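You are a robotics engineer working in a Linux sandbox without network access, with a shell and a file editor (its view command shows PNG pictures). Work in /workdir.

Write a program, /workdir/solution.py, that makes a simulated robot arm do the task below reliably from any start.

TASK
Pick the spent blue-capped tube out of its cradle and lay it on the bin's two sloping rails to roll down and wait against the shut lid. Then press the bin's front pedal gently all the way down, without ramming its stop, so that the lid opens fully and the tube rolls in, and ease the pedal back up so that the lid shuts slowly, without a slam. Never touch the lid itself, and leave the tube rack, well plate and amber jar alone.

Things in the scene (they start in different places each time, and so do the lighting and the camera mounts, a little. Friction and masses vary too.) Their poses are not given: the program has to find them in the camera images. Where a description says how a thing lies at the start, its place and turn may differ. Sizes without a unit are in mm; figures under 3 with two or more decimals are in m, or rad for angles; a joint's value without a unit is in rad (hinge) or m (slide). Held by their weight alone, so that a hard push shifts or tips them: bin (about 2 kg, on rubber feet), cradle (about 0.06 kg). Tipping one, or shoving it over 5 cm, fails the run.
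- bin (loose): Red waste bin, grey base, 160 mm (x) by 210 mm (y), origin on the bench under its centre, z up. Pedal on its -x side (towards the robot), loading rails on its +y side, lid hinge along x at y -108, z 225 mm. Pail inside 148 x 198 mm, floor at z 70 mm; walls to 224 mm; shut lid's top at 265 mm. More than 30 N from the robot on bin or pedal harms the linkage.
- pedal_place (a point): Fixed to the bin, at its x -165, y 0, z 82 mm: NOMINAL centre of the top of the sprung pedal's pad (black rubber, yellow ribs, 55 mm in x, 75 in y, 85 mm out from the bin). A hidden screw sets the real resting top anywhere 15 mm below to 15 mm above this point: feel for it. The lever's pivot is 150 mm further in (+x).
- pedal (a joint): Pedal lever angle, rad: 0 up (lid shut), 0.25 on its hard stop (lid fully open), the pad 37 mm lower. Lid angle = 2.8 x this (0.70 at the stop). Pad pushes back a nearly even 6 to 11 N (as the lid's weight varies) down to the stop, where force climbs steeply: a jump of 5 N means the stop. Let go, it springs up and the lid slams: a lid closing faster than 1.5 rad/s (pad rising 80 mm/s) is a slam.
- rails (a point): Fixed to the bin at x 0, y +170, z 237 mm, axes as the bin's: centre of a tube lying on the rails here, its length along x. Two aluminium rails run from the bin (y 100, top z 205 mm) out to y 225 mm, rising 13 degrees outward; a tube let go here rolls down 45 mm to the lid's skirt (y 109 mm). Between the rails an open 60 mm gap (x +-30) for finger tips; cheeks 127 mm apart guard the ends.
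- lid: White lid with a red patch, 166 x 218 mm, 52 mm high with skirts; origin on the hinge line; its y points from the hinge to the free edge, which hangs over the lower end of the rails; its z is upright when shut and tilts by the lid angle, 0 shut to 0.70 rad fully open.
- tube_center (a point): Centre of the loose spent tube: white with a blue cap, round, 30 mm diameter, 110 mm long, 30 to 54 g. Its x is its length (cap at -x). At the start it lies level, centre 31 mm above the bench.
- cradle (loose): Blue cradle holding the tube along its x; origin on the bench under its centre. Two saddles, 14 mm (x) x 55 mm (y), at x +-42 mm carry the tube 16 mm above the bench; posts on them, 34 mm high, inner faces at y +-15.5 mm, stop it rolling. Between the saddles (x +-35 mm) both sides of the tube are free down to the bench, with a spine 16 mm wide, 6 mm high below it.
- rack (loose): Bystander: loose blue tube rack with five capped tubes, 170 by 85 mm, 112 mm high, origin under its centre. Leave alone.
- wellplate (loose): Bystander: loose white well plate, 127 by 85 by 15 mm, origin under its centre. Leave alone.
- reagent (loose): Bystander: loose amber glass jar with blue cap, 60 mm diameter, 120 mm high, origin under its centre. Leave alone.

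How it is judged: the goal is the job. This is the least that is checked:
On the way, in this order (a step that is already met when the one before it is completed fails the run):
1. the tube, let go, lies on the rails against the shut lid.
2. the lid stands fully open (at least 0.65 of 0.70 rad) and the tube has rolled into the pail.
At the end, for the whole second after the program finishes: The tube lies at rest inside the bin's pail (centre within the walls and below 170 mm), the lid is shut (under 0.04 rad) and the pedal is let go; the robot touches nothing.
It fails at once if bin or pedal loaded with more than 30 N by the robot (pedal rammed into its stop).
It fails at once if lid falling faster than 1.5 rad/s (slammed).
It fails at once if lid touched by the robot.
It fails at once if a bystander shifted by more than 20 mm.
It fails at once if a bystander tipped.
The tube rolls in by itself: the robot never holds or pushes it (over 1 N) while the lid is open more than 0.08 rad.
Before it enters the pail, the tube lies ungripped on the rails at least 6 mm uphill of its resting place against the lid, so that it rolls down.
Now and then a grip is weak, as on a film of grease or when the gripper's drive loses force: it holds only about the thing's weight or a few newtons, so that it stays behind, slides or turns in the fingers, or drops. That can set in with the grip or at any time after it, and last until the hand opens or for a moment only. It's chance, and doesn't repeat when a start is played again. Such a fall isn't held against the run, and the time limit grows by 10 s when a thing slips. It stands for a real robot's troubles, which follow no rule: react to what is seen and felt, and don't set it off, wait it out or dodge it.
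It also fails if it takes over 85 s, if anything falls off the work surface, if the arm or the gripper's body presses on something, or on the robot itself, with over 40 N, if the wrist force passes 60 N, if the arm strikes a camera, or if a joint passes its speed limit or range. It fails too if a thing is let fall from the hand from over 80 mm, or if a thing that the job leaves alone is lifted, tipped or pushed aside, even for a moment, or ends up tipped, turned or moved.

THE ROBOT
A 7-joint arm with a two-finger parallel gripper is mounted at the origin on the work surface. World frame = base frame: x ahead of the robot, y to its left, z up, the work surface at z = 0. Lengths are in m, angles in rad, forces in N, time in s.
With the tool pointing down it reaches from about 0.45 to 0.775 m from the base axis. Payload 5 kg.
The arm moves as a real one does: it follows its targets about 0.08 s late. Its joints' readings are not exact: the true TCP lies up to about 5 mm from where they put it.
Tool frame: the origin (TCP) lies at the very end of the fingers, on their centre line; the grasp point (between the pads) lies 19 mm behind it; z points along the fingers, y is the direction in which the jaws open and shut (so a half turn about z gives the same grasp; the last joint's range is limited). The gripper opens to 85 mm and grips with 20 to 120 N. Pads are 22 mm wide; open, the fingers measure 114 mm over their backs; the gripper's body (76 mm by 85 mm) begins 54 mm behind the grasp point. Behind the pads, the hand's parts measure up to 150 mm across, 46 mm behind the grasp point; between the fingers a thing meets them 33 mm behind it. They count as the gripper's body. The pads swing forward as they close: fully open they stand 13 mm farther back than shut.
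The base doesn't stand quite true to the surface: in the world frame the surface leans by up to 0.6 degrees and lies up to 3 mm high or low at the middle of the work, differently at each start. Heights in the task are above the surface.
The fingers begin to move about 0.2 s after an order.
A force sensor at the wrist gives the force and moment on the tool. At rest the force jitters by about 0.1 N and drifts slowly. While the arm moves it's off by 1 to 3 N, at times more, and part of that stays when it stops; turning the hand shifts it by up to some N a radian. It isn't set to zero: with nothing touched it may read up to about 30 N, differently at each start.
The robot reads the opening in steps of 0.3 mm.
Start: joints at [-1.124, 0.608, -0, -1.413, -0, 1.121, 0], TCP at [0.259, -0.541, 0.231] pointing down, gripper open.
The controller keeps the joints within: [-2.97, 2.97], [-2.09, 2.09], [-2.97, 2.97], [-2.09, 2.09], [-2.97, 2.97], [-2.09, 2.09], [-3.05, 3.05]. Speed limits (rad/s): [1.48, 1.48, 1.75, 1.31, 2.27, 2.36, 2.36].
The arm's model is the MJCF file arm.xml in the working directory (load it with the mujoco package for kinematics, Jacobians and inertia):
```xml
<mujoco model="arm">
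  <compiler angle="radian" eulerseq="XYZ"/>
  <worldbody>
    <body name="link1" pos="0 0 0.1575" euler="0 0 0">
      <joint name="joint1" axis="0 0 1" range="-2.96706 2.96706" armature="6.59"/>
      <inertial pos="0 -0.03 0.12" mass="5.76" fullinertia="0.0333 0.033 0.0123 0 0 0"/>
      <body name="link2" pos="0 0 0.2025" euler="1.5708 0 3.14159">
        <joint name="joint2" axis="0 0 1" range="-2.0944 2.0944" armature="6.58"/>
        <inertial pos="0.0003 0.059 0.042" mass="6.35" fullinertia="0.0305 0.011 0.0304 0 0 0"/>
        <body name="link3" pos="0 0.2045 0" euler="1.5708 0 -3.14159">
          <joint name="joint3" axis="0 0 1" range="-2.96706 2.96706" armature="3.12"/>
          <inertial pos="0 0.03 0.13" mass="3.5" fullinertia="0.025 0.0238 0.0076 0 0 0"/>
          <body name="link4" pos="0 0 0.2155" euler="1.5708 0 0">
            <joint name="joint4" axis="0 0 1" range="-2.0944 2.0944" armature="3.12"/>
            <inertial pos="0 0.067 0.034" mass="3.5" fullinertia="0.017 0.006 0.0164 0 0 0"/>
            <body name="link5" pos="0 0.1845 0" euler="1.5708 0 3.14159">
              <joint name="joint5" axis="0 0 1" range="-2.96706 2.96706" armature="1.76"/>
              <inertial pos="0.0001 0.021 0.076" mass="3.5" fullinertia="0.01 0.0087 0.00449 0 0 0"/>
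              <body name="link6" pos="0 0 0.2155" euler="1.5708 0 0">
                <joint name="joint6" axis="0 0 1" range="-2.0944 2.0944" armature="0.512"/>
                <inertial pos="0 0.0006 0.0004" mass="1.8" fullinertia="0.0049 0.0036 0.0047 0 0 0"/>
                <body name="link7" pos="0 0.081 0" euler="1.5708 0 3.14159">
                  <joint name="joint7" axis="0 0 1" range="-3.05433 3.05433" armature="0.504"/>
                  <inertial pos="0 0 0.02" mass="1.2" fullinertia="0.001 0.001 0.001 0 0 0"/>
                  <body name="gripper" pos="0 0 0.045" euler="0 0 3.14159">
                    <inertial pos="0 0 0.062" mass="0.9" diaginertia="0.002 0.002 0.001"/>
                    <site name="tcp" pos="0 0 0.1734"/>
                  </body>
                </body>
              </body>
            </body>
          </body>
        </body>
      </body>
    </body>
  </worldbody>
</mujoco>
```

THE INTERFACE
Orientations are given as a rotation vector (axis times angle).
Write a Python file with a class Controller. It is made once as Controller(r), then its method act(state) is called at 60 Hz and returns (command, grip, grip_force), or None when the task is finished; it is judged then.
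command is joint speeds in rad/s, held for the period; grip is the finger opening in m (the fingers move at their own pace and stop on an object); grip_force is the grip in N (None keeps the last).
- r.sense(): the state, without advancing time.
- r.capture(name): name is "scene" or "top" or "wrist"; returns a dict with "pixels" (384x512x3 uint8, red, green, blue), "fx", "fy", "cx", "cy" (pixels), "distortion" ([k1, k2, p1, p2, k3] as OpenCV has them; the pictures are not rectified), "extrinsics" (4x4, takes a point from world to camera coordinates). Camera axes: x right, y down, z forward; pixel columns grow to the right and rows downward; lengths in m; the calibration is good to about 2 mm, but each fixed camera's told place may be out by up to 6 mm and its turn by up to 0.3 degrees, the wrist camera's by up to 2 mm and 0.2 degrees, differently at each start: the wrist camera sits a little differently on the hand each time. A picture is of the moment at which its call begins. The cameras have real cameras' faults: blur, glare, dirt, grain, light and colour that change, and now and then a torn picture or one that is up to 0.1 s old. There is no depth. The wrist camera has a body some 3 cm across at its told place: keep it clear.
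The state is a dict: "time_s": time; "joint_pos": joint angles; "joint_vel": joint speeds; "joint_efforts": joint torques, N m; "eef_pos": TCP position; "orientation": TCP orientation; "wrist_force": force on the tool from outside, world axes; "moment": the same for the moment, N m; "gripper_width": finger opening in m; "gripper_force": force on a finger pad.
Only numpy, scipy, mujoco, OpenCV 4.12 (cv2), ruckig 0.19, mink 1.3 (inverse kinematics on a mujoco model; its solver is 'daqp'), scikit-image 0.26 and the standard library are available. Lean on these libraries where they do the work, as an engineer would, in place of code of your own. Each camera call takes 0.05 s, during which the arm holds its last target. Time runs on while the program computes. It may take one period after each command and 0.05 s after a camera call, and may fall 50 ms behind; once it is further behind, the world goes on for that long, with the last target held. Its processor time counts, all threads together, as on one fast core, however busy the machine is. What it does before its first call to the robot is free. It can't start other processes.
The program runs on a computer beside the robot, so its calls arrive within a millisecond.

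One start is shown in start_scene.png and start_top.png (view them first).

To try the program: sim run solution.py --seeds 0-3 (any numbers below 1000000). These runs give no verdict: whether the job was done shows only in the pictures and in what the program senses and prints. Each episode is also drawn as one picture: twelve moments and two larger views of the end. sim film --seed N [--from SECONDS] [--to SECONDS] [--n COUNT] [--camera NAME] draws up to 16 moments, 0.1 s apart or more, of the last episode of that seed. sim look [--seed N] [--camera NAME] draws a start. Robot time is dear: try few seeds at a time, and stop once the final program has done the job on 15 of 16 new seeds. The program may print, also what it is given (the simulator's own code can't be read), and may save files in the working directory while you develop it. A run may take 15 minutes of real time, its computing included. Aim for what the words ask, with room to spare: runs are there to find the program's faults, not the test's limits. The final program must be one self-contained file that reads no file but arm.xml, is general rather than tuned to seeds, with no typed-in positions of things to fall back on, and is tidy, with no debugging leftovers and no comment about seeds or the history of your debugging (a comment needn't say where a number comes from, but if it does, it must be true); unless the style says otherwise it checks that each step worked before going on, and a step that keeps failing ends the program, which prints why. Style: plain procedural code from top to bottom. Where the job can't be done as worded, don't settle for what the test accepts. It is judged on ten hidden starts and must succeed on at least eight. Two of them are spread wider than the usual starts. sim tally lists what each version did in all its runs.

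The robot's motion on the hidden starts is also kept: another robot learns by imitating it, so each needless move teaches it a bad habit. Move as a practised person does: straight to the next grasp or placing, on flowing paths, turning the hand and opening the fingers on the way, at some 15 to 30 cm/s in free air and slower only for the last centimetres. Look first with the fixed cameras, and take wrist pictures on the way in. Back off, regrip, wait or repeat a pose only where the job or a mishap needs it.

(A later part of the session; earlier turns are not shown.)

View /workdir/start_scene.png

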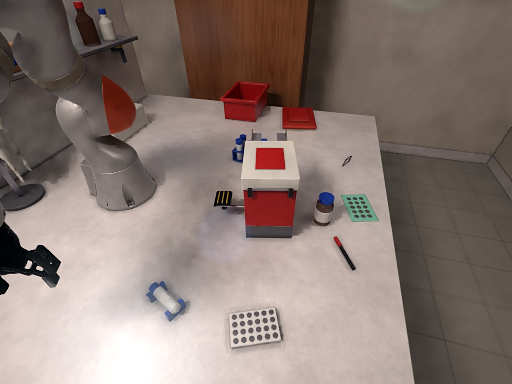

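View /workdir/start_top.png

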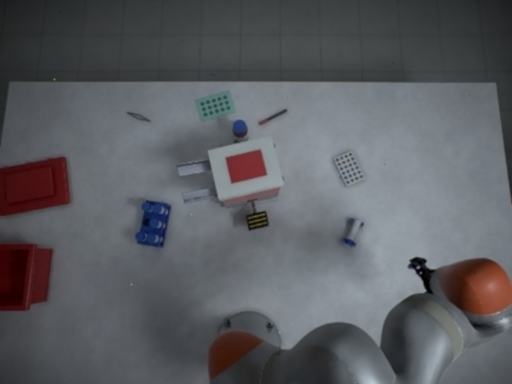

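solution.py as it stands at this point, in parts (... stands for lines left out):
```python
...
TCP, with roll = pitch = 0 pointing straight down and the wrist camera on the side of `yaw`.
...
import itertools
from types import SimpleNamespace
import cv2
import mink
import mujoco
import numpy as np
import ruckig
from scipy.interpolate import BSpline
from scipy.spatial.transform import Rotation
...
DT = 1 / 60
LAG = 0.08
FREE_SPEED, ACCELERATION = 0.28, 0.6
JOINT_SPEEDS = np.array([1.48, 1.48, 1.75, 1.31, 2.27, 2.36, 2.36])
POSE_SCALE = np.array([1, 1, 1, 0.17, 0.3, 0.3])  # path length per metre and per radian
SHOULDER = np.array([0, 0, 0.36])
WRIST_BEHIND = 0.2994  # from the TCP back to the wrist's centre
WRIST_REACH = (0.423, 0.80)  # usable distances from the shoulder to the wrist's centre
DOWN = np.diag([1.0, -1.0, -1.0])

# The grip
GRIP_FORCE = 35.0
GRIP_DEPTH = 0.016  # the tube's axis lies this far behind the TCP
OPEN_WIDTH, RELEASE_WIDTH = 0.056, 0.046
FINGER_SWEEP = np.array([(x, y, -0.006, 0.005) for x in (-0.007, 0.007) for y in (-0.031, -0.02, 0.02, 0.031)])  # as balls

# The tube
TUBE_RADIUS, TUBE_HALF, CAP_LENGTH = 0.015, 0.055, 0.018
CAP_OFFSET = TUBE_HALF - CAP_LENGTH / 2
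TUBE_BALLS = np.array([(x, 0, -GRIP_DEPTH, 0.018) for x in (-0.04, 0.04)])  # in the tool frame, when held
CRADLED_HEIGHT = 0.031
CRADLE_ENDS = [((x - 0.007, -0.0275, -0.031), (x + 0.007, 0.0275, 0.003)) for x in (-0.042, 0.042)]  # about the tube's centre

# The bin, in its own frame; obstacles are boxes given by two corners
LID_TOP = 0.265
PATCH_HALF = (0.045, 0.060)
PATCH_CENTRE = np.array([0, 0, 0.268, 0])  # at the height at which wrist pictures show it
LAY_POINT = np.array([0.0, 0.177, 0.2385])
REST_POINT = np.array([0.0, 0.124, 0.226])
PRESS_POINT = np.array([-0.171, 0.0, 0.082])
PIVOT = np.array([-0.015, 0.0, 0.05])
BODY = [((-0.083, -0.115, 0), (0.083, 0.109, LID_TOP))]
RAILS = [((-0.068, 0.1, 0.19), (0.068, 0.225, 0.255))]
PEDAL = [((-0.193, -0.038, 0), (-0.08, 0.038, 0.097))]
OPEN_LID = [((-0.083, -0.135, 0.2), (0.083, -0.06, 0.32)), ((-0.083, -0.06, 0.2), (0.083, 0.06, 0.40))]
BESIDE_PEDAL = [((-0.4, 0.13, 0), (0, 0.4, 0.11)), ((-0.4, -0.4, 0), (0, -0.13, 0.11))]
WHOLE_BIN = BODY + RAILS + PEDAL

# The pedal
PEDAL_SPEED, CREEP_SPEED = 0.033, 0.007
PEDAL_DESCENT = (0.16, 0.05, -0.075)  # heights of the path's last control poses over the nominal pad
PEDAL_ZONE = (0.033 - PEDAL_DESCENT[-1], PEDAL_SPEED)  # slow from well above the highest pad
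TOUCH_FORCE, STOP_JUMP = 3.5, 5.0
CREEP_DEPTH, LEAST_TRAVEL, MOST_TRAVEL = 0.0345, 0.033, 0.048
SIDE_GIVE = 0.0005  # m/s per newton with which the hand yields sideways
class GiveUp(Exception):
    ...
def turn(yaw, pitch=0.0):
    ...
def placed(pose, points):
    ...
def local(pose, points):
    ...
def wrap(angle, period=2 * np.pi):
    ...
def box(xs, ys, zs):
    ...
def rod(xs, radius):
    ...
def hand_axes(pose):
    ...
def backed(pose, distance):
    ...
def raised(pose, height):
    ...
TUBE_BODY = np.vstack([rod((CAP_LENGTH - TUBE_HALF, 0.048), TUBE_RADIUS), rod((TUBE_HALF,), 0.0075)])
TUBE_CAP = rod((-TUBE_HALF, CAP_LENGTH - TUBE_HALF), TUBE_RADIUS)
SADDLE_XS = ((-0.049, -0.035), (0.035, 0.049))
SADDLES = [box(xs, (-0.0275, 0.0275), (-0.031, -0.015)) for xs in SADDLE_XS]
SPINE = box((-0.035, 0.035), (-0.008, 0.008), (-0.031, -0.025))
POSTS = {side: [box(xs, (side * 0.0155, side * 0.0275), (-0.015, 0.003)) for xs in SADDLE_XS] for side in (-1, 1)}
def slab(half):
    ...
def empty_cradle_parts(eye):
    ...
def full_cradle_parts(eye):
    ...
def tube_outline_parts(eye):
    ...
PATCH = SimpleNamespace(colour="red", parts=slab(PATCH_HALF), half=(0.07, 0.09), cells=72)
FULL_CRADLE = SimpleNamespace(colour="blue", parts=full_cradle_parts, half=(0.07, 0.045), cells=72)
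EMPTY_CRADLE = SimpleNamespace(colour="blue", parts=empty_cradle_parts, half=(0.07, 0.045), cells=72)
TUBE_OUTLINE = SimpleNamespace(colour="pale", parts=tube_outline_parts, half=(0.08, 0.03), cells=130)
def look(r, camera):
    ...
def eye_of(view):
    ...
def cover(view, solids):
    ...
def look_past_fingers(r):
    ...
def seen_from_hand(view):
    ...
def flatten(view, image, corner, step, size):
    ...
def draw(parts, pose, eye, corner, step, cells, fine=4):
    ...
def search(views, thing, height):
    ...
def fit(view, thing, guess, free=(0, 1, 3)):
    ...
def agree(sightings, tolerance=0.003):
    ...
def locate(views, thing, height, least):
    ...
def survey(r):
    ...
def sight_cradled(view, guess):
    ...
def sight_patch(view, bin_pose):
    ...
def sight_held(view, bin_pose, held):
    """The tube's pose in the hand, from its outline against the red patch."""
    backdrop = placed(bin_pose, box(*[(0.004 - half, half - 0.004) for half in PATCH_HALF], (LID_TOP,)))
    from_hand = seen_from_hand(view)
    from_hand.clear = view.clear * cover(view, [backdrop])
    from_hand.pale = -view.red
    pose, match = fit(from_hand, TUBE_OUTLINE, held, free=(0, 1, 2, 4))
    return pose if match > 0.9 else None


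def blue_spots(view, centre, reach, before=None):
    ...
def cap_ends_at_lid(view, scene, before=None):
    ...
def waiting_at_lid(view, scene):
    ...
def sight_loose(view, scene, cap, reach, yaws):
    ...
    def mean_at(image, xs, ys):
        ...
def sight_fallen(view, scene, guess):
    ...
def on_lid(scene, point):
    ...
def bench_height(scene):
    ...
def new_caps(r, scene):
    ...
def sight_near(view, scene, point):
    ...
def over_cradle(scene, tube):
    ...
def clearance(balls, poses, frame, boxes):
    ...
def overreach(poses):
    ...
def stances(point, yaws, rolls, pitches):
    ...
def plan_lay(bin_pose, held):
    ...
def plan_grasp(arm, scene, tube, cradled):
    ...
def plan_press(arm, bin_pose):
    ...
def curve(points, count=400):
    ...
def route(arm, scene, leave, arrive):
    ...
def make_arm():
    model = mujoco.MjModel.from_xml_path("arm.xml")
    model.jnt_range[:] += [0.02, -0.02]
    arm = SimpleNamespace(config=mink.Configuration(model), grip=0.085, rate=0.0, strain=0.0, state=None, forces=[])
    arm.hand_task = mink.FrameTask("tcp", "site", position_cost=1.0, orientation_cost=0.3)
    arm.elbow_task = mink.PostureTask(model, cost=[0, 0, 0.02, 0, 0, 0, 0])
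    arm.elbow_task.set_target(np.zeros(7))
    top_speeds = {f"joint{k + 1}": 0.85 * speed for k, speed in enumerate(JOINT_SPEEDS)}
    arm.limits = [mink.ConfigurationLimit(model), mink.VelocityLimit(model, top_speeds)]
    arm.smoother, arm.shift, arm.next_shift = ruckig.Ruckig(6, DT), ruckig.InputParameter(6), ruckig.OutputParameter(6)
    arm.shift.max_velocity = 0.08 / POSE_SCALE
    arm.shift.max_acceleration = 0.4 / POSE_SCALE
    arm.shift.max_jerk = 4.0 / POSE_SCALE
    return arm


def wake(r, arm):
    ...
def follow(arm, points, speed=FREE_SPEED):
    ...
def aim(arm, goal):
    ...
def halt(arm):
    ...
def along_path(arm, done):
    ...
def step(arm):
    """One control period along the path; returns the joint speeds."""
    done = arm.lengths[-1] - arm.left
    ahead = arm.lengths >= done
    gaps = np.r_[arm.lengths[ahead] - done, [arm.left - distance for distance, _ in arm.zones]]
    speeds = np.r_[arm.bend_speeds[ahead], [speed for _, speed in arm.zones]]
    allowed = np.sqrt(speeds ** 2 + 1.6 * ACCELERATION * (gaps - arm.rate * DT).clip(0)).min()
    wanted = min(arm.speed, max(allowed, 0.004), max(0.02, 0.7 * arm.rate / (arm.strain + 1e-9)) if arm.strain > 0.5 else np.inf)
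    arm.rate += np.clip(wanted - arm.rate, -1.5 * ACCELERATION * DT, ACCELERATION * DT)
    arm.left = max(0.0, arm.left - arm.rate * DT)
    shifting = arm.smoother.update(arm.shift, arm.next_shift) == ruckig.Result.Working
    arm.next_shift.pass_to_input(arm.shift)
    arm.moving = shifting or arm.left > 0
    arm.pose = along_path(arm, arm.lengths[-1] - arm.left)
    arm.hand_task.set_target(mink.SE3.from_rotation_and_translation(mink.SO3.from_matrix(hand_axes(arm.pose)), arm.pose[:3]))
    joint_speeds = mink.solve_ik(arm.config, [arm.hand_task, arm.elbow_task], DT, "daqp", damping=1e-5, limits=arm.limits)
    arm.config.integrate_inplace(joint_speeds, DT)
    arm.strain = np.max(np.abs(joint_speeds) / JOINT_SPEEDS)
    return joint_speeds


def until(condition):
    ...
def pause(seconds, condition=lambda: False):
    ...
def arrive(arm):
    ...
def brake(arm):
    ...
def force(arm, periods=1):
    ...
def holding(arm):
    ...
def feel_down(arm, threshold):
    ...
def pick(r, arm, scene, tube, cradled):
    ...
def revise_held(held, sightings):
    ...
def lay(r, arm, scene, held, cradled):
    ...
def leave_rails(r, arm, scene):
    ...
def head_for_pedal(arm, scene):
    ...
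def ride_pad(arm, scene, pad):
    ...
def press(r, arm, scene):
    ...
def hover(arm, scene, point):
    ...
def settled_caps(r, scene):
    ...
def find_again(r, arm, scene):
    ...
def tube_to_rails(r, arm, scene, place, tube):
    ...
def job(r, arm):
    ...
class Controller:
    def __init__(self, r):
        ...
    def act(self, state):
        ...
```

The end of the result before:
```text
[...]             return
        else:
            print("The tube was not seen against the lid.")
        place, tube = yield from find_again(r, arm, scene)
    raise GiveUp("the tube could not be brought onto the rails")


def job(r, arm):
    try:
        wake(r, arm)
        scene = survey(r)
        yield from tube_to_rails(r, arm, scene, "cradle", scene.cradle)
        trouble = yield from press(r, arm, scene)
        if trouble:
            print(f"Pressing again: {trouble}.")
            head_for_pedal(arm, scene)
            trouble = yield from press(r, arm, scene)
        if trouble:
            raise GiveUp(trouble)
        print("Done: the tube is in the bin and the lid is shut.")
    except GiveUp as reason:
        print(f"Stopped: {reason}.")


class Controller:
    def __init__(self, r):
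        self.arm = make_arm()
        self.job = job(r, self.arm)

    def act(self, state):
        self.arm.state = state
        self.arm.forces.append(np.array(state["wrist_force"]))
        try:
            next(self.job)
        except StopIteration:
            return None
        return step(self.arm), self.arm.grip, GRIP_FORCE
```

```bash
cd /workdir; python - <<'E'
exec(open('ed.py').read())
rep("""    wanted = min(arm.speed, max(allowed, 0.004), max(0.02, 0.7 * arm.rate / (arm.strain + 1e-9)) if arm.strain > 0.5 else np.inf)
""","""    wanted = min(arm.speed, max(allowed, 0.004))
    if arm.strain > 0.5:  # keep every joint to about 70 % of its top speed
        wanted = min(wanted, max(0.02, 0.7 * arm.rate / arm.strain))
""")
rep("""    arm.hand_task.set_target(mink.SE3.from_rotation_and_translation(mink.SO3.from_matrix(hand_axes(arm.pose)), arm.pose[:3]))
    joint_speeds = mink.solve_ik(arm.config, [arm.hand_task, arm.elbow_task], DT, "daqp", damping=1e-5, limits=arm.limits)
""","""    rotation = mink.SO3.from_matrix(hand_axes(arm.pose))
    arm.hand_task.set_target(mink.SE3.from_rotation_and_translation(rotation, arm.pose[:3]))
    tasks = [arm.hand_task, arm.elbow_task]
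    joint_speeds = mink.solve_ik(arm.config, tasks, DT, "daqp", damping=1e-5, limits=arm.limits)
""")
rep("""    arm = SimpleNamespace(config=mink.Configuration(model), grip=0.085, rate=0.0, strain=0.0, state=None, forces=[])
""","""    arm = SimpleNamespace(config=mink.Configuration(model), grip=0.085, rate=0.0, strain=0.0, moving=False,
                          state=None, forces=[])
""")
rep("""FINGER_SWEEP = np.array([(x, y, -0.006, 0.005) for x in (-0.007, 0.007) for y in (-0.031, -0.02, 0.02, 0.031)])  # as balls
""","""# Balls (x, y, z, radius in the tool frame) for the space the closing tips sweep, and for the held tube
FINGER_SWEEP = np.array([(x, y, -0.006, 0.005) for x in (-0.007, 0.007) for y in (-0.031, -0.02, 0.02, 0.031)])
TUBE_BALLS = np.array([(x, 0, -GRIP_DEPTH, 0.018) for x in (-0.04, 0.04)])
""")
rep("TUBE_BALLS = np.array([(x, 0, -GRIP_DEPTH, 0.018) for x in (-0.04, 0.04)])  # in the tool frame, when held\n","")
rep("# The tube\n","# The tube, and the cradle about the tube's centre\n")
rep("  # about the tube's centre\n","\n")
rep("PATCH_HALF = (0.045, 0.060)\n","PATCH_HALF = (0.045, 0.060)  # the lid's red patch, as measured in pictures\n")
rep("PIVOT = np.array([-0.015, 0.0, 0.05])\n","PIVOT = np.array([-0.015, 0.0, 0.05])  # the pedal lever's; its height is an estimate\n")
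rep("BESIDE_PEDAL = [((-0.4, 0.13, 0), (0, 0.4, 0.11)), ((-0.4, -0.4, 0), (0, -0.13, 0.11))]","BESIDE_PEDAL = [((-0.4, 0.13, 0), (0, 0.4, 0.11)), ((-0.4, -0.4, 0), (0, -0.13, 0.11))]  # left free for bystanders")
rep("    backdrop = placed(bin_pose, box(*[(0.004 - half, half - 0.004) for half in PATCH_HALF], (LID_TOP,)))\n",
    "    x, y = np.array(PATCH_HALF) - 0.004\n    backdrop = placed(bin_pose, box((-x, x), (-y, y), (LID_TOP,)))\n")
save()
E
sed -n 335,622p solution.py; python -m pyflakes solution.py 2>&1 | head
```

```text
    flat -= np.median(flat).clip(0)
    count, labels, stats, _ = cv2.connectedComponentsWithStats((flat > 0.08).astype(np.uint8))
    spots = []
    for label in 1 + np.flatnonzero(stats[1:count, cv2.CC_STAT_AREA] >= 15):
        blob = flat * (labels == label)
        rows, columns = np.nonzero(blob > blob.max() / 2)
        if blob.max() > 0.13 and 150e-6 < len(rows) * step ** 2 < 2000e-6:
            spots.append((blob.max(), corner + step * np.array([columns.mean(), rows.mean(), 0])))
    return spots


def cap_ends_at_lid(view, scene, before=None):
    """The sides (-1, +1 along the bin's x) on which a cap shows just where it must be if the
    tube lies on the rails against the lid."""
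    spots = blue_spots(view, placed(scene.bin, REST_POINT), 0.09, before)
    caps = [local(scene.bin, cap) - REST_POINT for _, cap in spots]
    return [np.sign(x) for x, y, _ in caps if abs(abs(x) - CAP_OFFSET) < 0.022 and abs(y) < 0.018]


def waiting_at_lid(view, scene):
    """Whether a wrist picture shows the tube against the lid; notes on which side its cap is."""
    ends = cap_ends_at_lid(view, scene)
    if ends:
        scene.cap_end = min(ends)
    return bool(ends)


def sight_loose(view, scene, cap, reach, yaws):
    """The pose of a lying tube with its cap within `reach` of `cap`: a patch of blue that the
    cradle does not explain, from which a pale body runs on between two parallel edges."""
    step, cells = 0.002, 171
    corner = cap - cells // 2 * np.array([step, step, 0])
    clear, blue, grey = (flatten(view, image, corner, step, (cells, cells)) for image in (view.clear, view.blue, view.grey))
    shade = np.log(cv2.GaussianBlur(grey, (0, 0), 0.7) + 0.05)
    within = np.hypot(*(np.indices((cells, cells)) - cells // 2)) * step < reach
    blue = cv2.GaussianBlur(blue * clear, (0, 0), 0.7)
    near = cv2.blur(blue, (7, 7)) * within
    if near.max() < 0.12:
        return None
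    blue = (blue / (0.8 * near.max())).clip(0, 1)
    cradle = draw(empty_cradle_parts, scene.cradle, eye_of(view), corner, step, cells, 2) * (cap[2] < 0.1)
    cradle = cv2.GaussianBlur(cradle, (0, 0), 1.0) * clear
    as_cap, as_body = ((blue - cradle) ** 2 - (blue - value) ** 2 for value in (1, 0))
    rows, columns = np.nonzero(near[::2, ::2] > 0.55 * near.max())
    centres = 2 * np.c_[columns, rows][:400]
    axes = np.array([turn(yaw)[:2, :2] for yaw in yaws])

    def mean_at(image, xs, ys):
        points = np.einsum("aij,pj->api", axes, box(xs, ys, (0,))[:, :2] / step)
        where = (centres[:, None, None] + points).astype(np.float32).reshape(len(centres), -1, 2)
        return cv2.remap(image, where, None, cv2.INTER_LINEAR).reshape(len(centres), len(yaws), -1).mean(-1)

    across, along = (-0.01, 0, 0.01), np.linspace(0.018, 0.088, 8)
    score = (mean_at(as_cap, (-0.005, 0.005), across) + 3 * mean_at(as_body, along, across)
             - mean_at(blue, (0.016,), across) - mean_at((blue - cradle).clip(0), (-0.005, 0.005), (-0.021, 0.021)))
    spine = mean_at(shade, along, (-0.004, 0.004))
    for side in (-1, 1):
        edge = spine - np.minimum(mean_at(shade, along, (side * 0.015,)), mean_at(shade, along, (side * 0.018,)))
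        score += 0.4 * np.tanh(np.maximum(edge, -0.3 * edge) / 0.15)
    score += 0.3 * np.tanh(np.abs(mean_at(shade, (0.09,), (-0.005, 0.005)) - mean_at(shade, (0.106,), (-0.005, 0.005))) / 0.1)
    score += 1.5 * (spine - np.median(shade[clear > 0])).clip(-0.5, 0.3)
    score -= 1 - mean_at(clear, along, (0,))
    which, angle = np.unravel_index(np.argmax(score), score.shape)
    if score.max() < 1.0:
        return None
    pose = np.r_[corner[:2] + step * centres[which], cap[2], yaws[angle]]
    eye = local(pose, eye_of(view))
    hidden = 0.8 * TUBE_RADIUS * max(0, eye[0] / eye[2])  # seen from the body's side, the cap seems farther off
    return np.r_[placed(pose, (CAP_OFFSET + hidden, 0, 0)), pose[3]]


def sight_fallen(view, scene, guess):
    return sight_loose(view, scene, placed(guess, (-CAP_OFFSET, 0, 0)), 0.02, guess[3] + np.radians(np.arange(-12, 13, 2)))


def on_lid(scene, point):
    x, y, z = local(scene.bin, point)
    return abs(x) < 0.09 and abs(y) < 0.109 and z > LID_TOP


def bench_height(scene):
    return scene.cradle[2] - CRADLED_HEIGHT


def new_caps(r, scene):
    """Where the fixed cameras show new blue, on the lid or on the bench away from the cradle; likeliest first."""
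    lid_centre = placed(scene.bin, (0, 0, LID_TOP + TUBE_RADIUS))
    bench_centre = np.array([0.3, 0, bench_height(scene) + TUBE_RADIUS])
    spots = []
    for camera, before in scene.start_views.items():
        view = look(r, camera)
        view.clear -= cover(view, [placed(scene.cradle, box((-0.06, 0.06), (-0.036, 0.036), (-0.031, 0.01)))])
        on_top = [spot for spot in blue_spots(view, lid_centre, 0.15, before) if on_lid(scene, spot[1])]
        view.clear *= 1 - cover(view, [placed(scene.bin, box(*np.transpose(BODY[0])))])
        least = 0.35 if camera == "scene" else 0.18  # the scene camera's colours are stronger and noisier
        spots += [spot for spot in on_top + blue_spots(view, bench_centre, 0.75, before) if spot[0] > least]
    return [cap for _, cap in sorted(spots, key=lambda spot: -spot[0])]


def sight_near(view, scene, point):
    """What a wrist picture shows around a point: ("cradle" or "loose", the tube's pose), or None."""
    reach = 0.04
    if np.linalg.norm(point - scene.cradle[:3]) < 0.15:
        (full, with_tube), (empty, without) = (fit(view, thing, scene.cradle) for thing in (FULL_CRADLE, EMPTY_CRADLE))
        if with_tube > max(0.85, without + 0.05):
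            return "cradle", full
        if without > 0.7:
            scene.cradle = empty
        if np.linalg.norm(point - scene.cradle[:3]) < 0.03:
            point, reach = point - [0, 0, 0.005], 0.085
    tube = sight_loose(view, scene, point, reach, np.radians(np.arange(-180, 180, 4)))
    if tube is None:
        return None
    if not on_lid(scene, tube[:3]):
        tube[2] = bench_height(scene) + (0.025 if over_cradle(scene, tube) else TUBE_RADIUS)
    return "loose", tube


def over_cradle(scene, tube):
    axis = local(scene.cradle, placed(tube, box(np.linspace(-0.05, 0.05, 11), (0,), (0,))))
    return np.any(np.all(np.abs(axis[:, :2]) < (0.045, 0.015), axis=1))


# ---------------------------------------------------------------- planning

def clearance(balls, poses, frame, boxes):
    """For each hand pose, the least gap between balls (x, y, z, radius in the tool frame) and boxes in `frame`."""
    centres = poses[:, None, :3] + np.einsum("nij,kj->nki", hand_axes(poses), balls[:, :3])
    points = local(frame, centres)[:, :, None]
    low, high = np.transpose(boxes, (1, 0, 2))
    outside = np.maximum(low - points, points - high)
    gaps = np.linalg.norm(outside.clip(0), axis=-1) + outside.max(-1).clip(None, 0)
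    return (gaps.min(-1) - balls[:, 3]).min(-1)


def overreach(poses):
    span = np.linalg.norm(backed(poses, WRIST_BEHIND)[..., :3] - SHOULDER, axis=-1)
    return np.maximum(WRIST_REACH[0] - span, span - WRIST_REACH[1]).clip(0)


def stances(point, yaws, rolls, pitches):
    """Hand poses at a point, as far as the last joint's range allows; rolls, pitches in degrees."""
    bearing = np.arctan2(point[1], point[0])
    yaws = [bearing + wrap(yaw - bearing) for yaw in yaws if abs(wrap(yaw - bearing)) < 2.85]
    return np.array([[*point, *angles] for angles in itertools.product(yaws, np.radians(rolls), np.radians(pitches))])


def plan_lay(bin_pose, held):
    """The hand pose that puts the held tube level on the rails."""
    pitch = np.clip(-held[4] * np.cos(held[3]), -0.56, 0.56)
    centre = placed(bin_pose, LAY_POINT) - turn(bin_pose[3], pitch) @ (held[0], 0, held[2])
    return np.r_[centre, bin_pose[3], 0.0, pitch]


def plan_grasp(arm, scene, tube, cradled):
    """The most upright and central grasp that clears the bin and the cradle and is in reach,
    both here and at the rails."""
    offsets, skews, roll = ([0], [0], 8) if cradled else ([-0.014, -0.007, 0, 0.007, 0.014], [-0.35, 0, 0.35], 16)
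    yaws = [tube[3] + skew + flip for skew in skews for flip in (0, np.pi)]
    rolls, pitches = range(-roll, roll + 1, 4), range(-32, 33, 4)
    poses = np.vstack([stances(placed(tube, (offset, 0, 0)), yaws, rolls, pitches) for offset in offsets])
    cost = 20 * np.linalg.norm(poses[:, :3] - tube[:3], axis=1) + 2 * np.abs(wrap(poses[:, 3] - tube[3], np.pi))
    depth = np.full(len(poses), GRIP_DEPTH)
    if not cradled:
        room = 0.008 if on_lid(scene, tube[:3]) else tube[2] - bench_height(scene) - 0.003
        depth = np.minimum(depth, room - 0.028 * np.abs(poses[:, 4]) - 0.008 * np.abs(poses[:, 5]))
        cost += 100 * (0.007 - depth).clip(0)
    poses = backed(poses, -depth[:, None])
    gap = np.min([clearance(arm.balls, backed(poses, distance), scene.bin, WHOLE_BIN) for distance in (0, 0.05, 0.1)], axis=0)
    cost += 60 * (0.028 - gap).clip(0) + 200 * (0.003 - clearance(FINGER_SWEEP, poses, scene.cradle, CRADLE_ENDS)).clip(0)
    over_rails = np.tile(np.r_[placed(scene.bin, LAY_POINT + [0, 0, 0.05]), scene.bin[3], 0, 0], (len(poses), 1))
    over_rails[:, 5] = poses[:, 5]
    cost += 200 * (overreach(poses) + overreach(backed(poses, 0.1)) + overreach(over_rails))
    turning = np.abs(poses[:, 3] - arm.pose[3]) + np.abs(poses[:, 3] - scene.bin[3])
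    best = np.argmin(cost + 0.15 * turning + 2 * np.abs(poses[:, 4]) + np.abs(poses[:, 5]))
    if overreach(poses[best]) > 0.008 or gap[best] < -0.008:
        raise GiveUp("the tube lies where the hand cannot get at it")
    return poses[best]


def plan_press(arm, bin_pose):
    """The most upright pose on the pedal that is in reach and keeps the wrist off the open lid."""
    yaws = bin_pose[3] + np.radians(np.arange(-90, 91, 30))
    poses = stances(placed(bin_pose, PRESS_POINT), yaws, range(-32, 33, 4), range(-32, 33, 4))
    lean = np.arccos(np.cos(poses[:, 4]) * np.cos(poses[:, 5]))
    cost = 0.1 * np.abs(poses[:, 3] - arm.pose[3]) + lean + 10 * (lean - 0.55).clip(0)
    for height in (-0.015, -0.055):
        pressed = raised(poses, height)
        gap = clearance(arm.balls, pressed, bin_pose, BODY + OPEN_LID + BESIDE_PEDAL)
        cost += 40 * (0.025 - gap).clip(0) + 200 * overreach(pressed)
    return poses[np.argmin(cost)]


def curve(points, count=400):
    """A smooth curve guided by control poses, and the path length at each of its samples."""
    degree = min(2, len(points) - 1)
    knots = np.r_[[0] * degree, np.linspace(0, 1, len(points) - degree + 1), [1] * degree]
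    poses = BSpline(knots, np.array(points), degree)(np.linspace(0, 1, count))
    return poses, np.r_[0, np.cumsum(np.linalg.norm(np.diff(poses, axis=0) * POSE_SCALE, axis=1))]


def route(arm, scene, leave, arrive):
    """Join two runs of control poses by the shortest arch that clears the bin and is in reach."""
    arches = [(0, 0.35, 0.65), *itertools.product((0.2, 0.3, 0.34, 0.38), (0, 0.15, 0.35), (0.65, 1))]
    balls = np.vstack([arm.balls, TUBE_BALLS]) if holding(arm) else arm.balls
    best_cost, best_points = np.inf, None
    for height, *shares in arches:
        middle = [leave[-1] + share * (arrive[0] - leave[-1]) for share in shares]
        middle = [raised(pose, max(0, height - pose[2])) for pose in middle]
        apart = [pose for pose in middle if min(np.linalg.norm((pose - end)[:3]) for end in (leave[-1], arrive[0])) > 0.04]
        points = [*leave, *apart, *arrive]
        poses, lengths = curve(points, 70)
        wanted = np.minimum(0.025, np.minimum(lengths, lengths[-1] - lengths) - 0.07)  # the ends are near things on purpose
        shortfall = (wanted - clearance(balls, poses, scene.bin, WHOLE_BIN)).clip(0)
        cost = lengths[-1] + 30 * shortfall.max() + 10 * overreach(poses).max()
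        if cost < best_cost:
            best_cost, best_points = cost, points
    return best_points


# ---------------------------------------------------------------- moving

def make_arm():
    model = mujoco.MjModel.from_xml_path("arm.xml")
    model.jnt_range[:] += [0.02, -0.02]
    arm = SimpleNamespace(config=mink.Configuration(model), grip=0.085, rate=0.0, strain=0.0, moving=False,
                          state=None, forces=[])
    arm.hand_task = mink.FrameTask("tcp", "site", position_cost=1.0, orientation_cost=0.3)
    arm.elbow_task = mink.PostureTask(model, cost=[0, 0, 0.02, 0, 0, 0, 0])
    arm.elbow_task.set_target(np.zeros(7))
    top_speeds = {f"joint{k + 1}": 0.85 * speed for k, speed in enumerate(JOINT_SPEEDS)}
    arm.limits = [mink.ConfigurationLimit(model), mink.VelocityLimit(model, top_speeds)]
    arm.smoother, arm.shift, arm.next_shift = ruckig.Ruckig(6, DT), ruckig.InputParameter(6), ruckig.OutputParameter(6)
    arm.shift.max_velocity = 0.08 / POSE_SCALE
    arm.shift.max_acceleration = 0.4 / POSE_SCALE
    arm.shift.max_jerk = 4.0 / POSE_SCALE
    return arm


def wake(r, arm):
    """Start from where the arm stands, and model its hand as balls (x, y, z, radius in the tool frame)."""
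    state = r.sense()
    arm.config.update(state["joint_pos"])
    axes = Rotation.from_rotvec(state["orientation"]).as_matrix()
    arm.pose = arm.start = np.r_[state["eef_pos"], Rotation.from_matrix(axes @ DOWN).as_euler("ZXY")]
    camera = (eye_of(look(r, "wrist")) - state["eef_pos"]) @ axes
    finger = ((0.027, -0.014, 0.012), (0.034, -0.038, 0.014), (0.045, -0.064, 0.02))
    arm.balls = np.array([*[(0, side * y, z, radius) for side in (-1, 1) for y, z, radius in finger],
                          (0, 0, -0.10, 0.05), (0, 0, -0.15, 0.05), (0, 0, -0.218, 0.06),
                          (0, 0, -WRIST_BEHIND, 0.095), (*camera, 0.025)])
    follow(arm, [arm.pose, arm.pose])


def follow(arm, points, speed=FREE_SPEED):
    """Set off along a curve. `arm.left` counts down to its end. `arm.speed` caps the speed, and
    each (distance, speed) in `arm.zones` caps it over that last stretch."""
    arm.path, arm.lengths = curve(points)
    arm.left, arm.speed, arm.zones = arm.lengths[-1], speed, []
    steps = np.diff(arm.lengths) + 1e-9
    headings = np.diff(arm.path, axis=0) * POSE_SCALE / steps[:, None]
    bend = np.linalg.norm(np.diff(headings, axis=0), axis=1) / steps[1:] + 1e-9
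    arm.bend_speeds = np.r_[speed, np.sqrt(1.5 * ACCELERATION / bend).clip(0.03), 0.0]
    arm.shift.current_position = arm.shift.current_velocity = arm.shift.current_acceleration = np.zeros(6)
    arm.shift.target_position = np.zeros(6)


def aim(arm, goal):
    """Blend a correction into the running move, so that it ends at `goal`."""
    arm.shift.target_position = goal - arm.path[-1]


def halt(arm):
    """Stop a slow move where the hand really is, which is a little behind its target."""
    done = arm.lengths[-1] - arm.left - arm.rate * LAG
    arm.pose, arm.rate = along_path(arm, done), 0.0
    follow(arm, [arm.pose, arm.pose])


def along_path(arm, done):
    return np.array([np.interp(done, arm.lengths, column) for column in arm.path.T]) + arm.shift.current_position


def step(arm):
    """One control period along the path; returns the joint speeds."""
    done = arm.lengths[-1] - arm.left
    ahead = arm.lengths >= done
    gaps = np.r_[arm.lengths[ahead] - done, [arm.left - distance for distance, _ in arm.zones]]
    speeds = np.r_[arm.bend_speeds[ahead], [speed for _, speed in arm.zones]]
```

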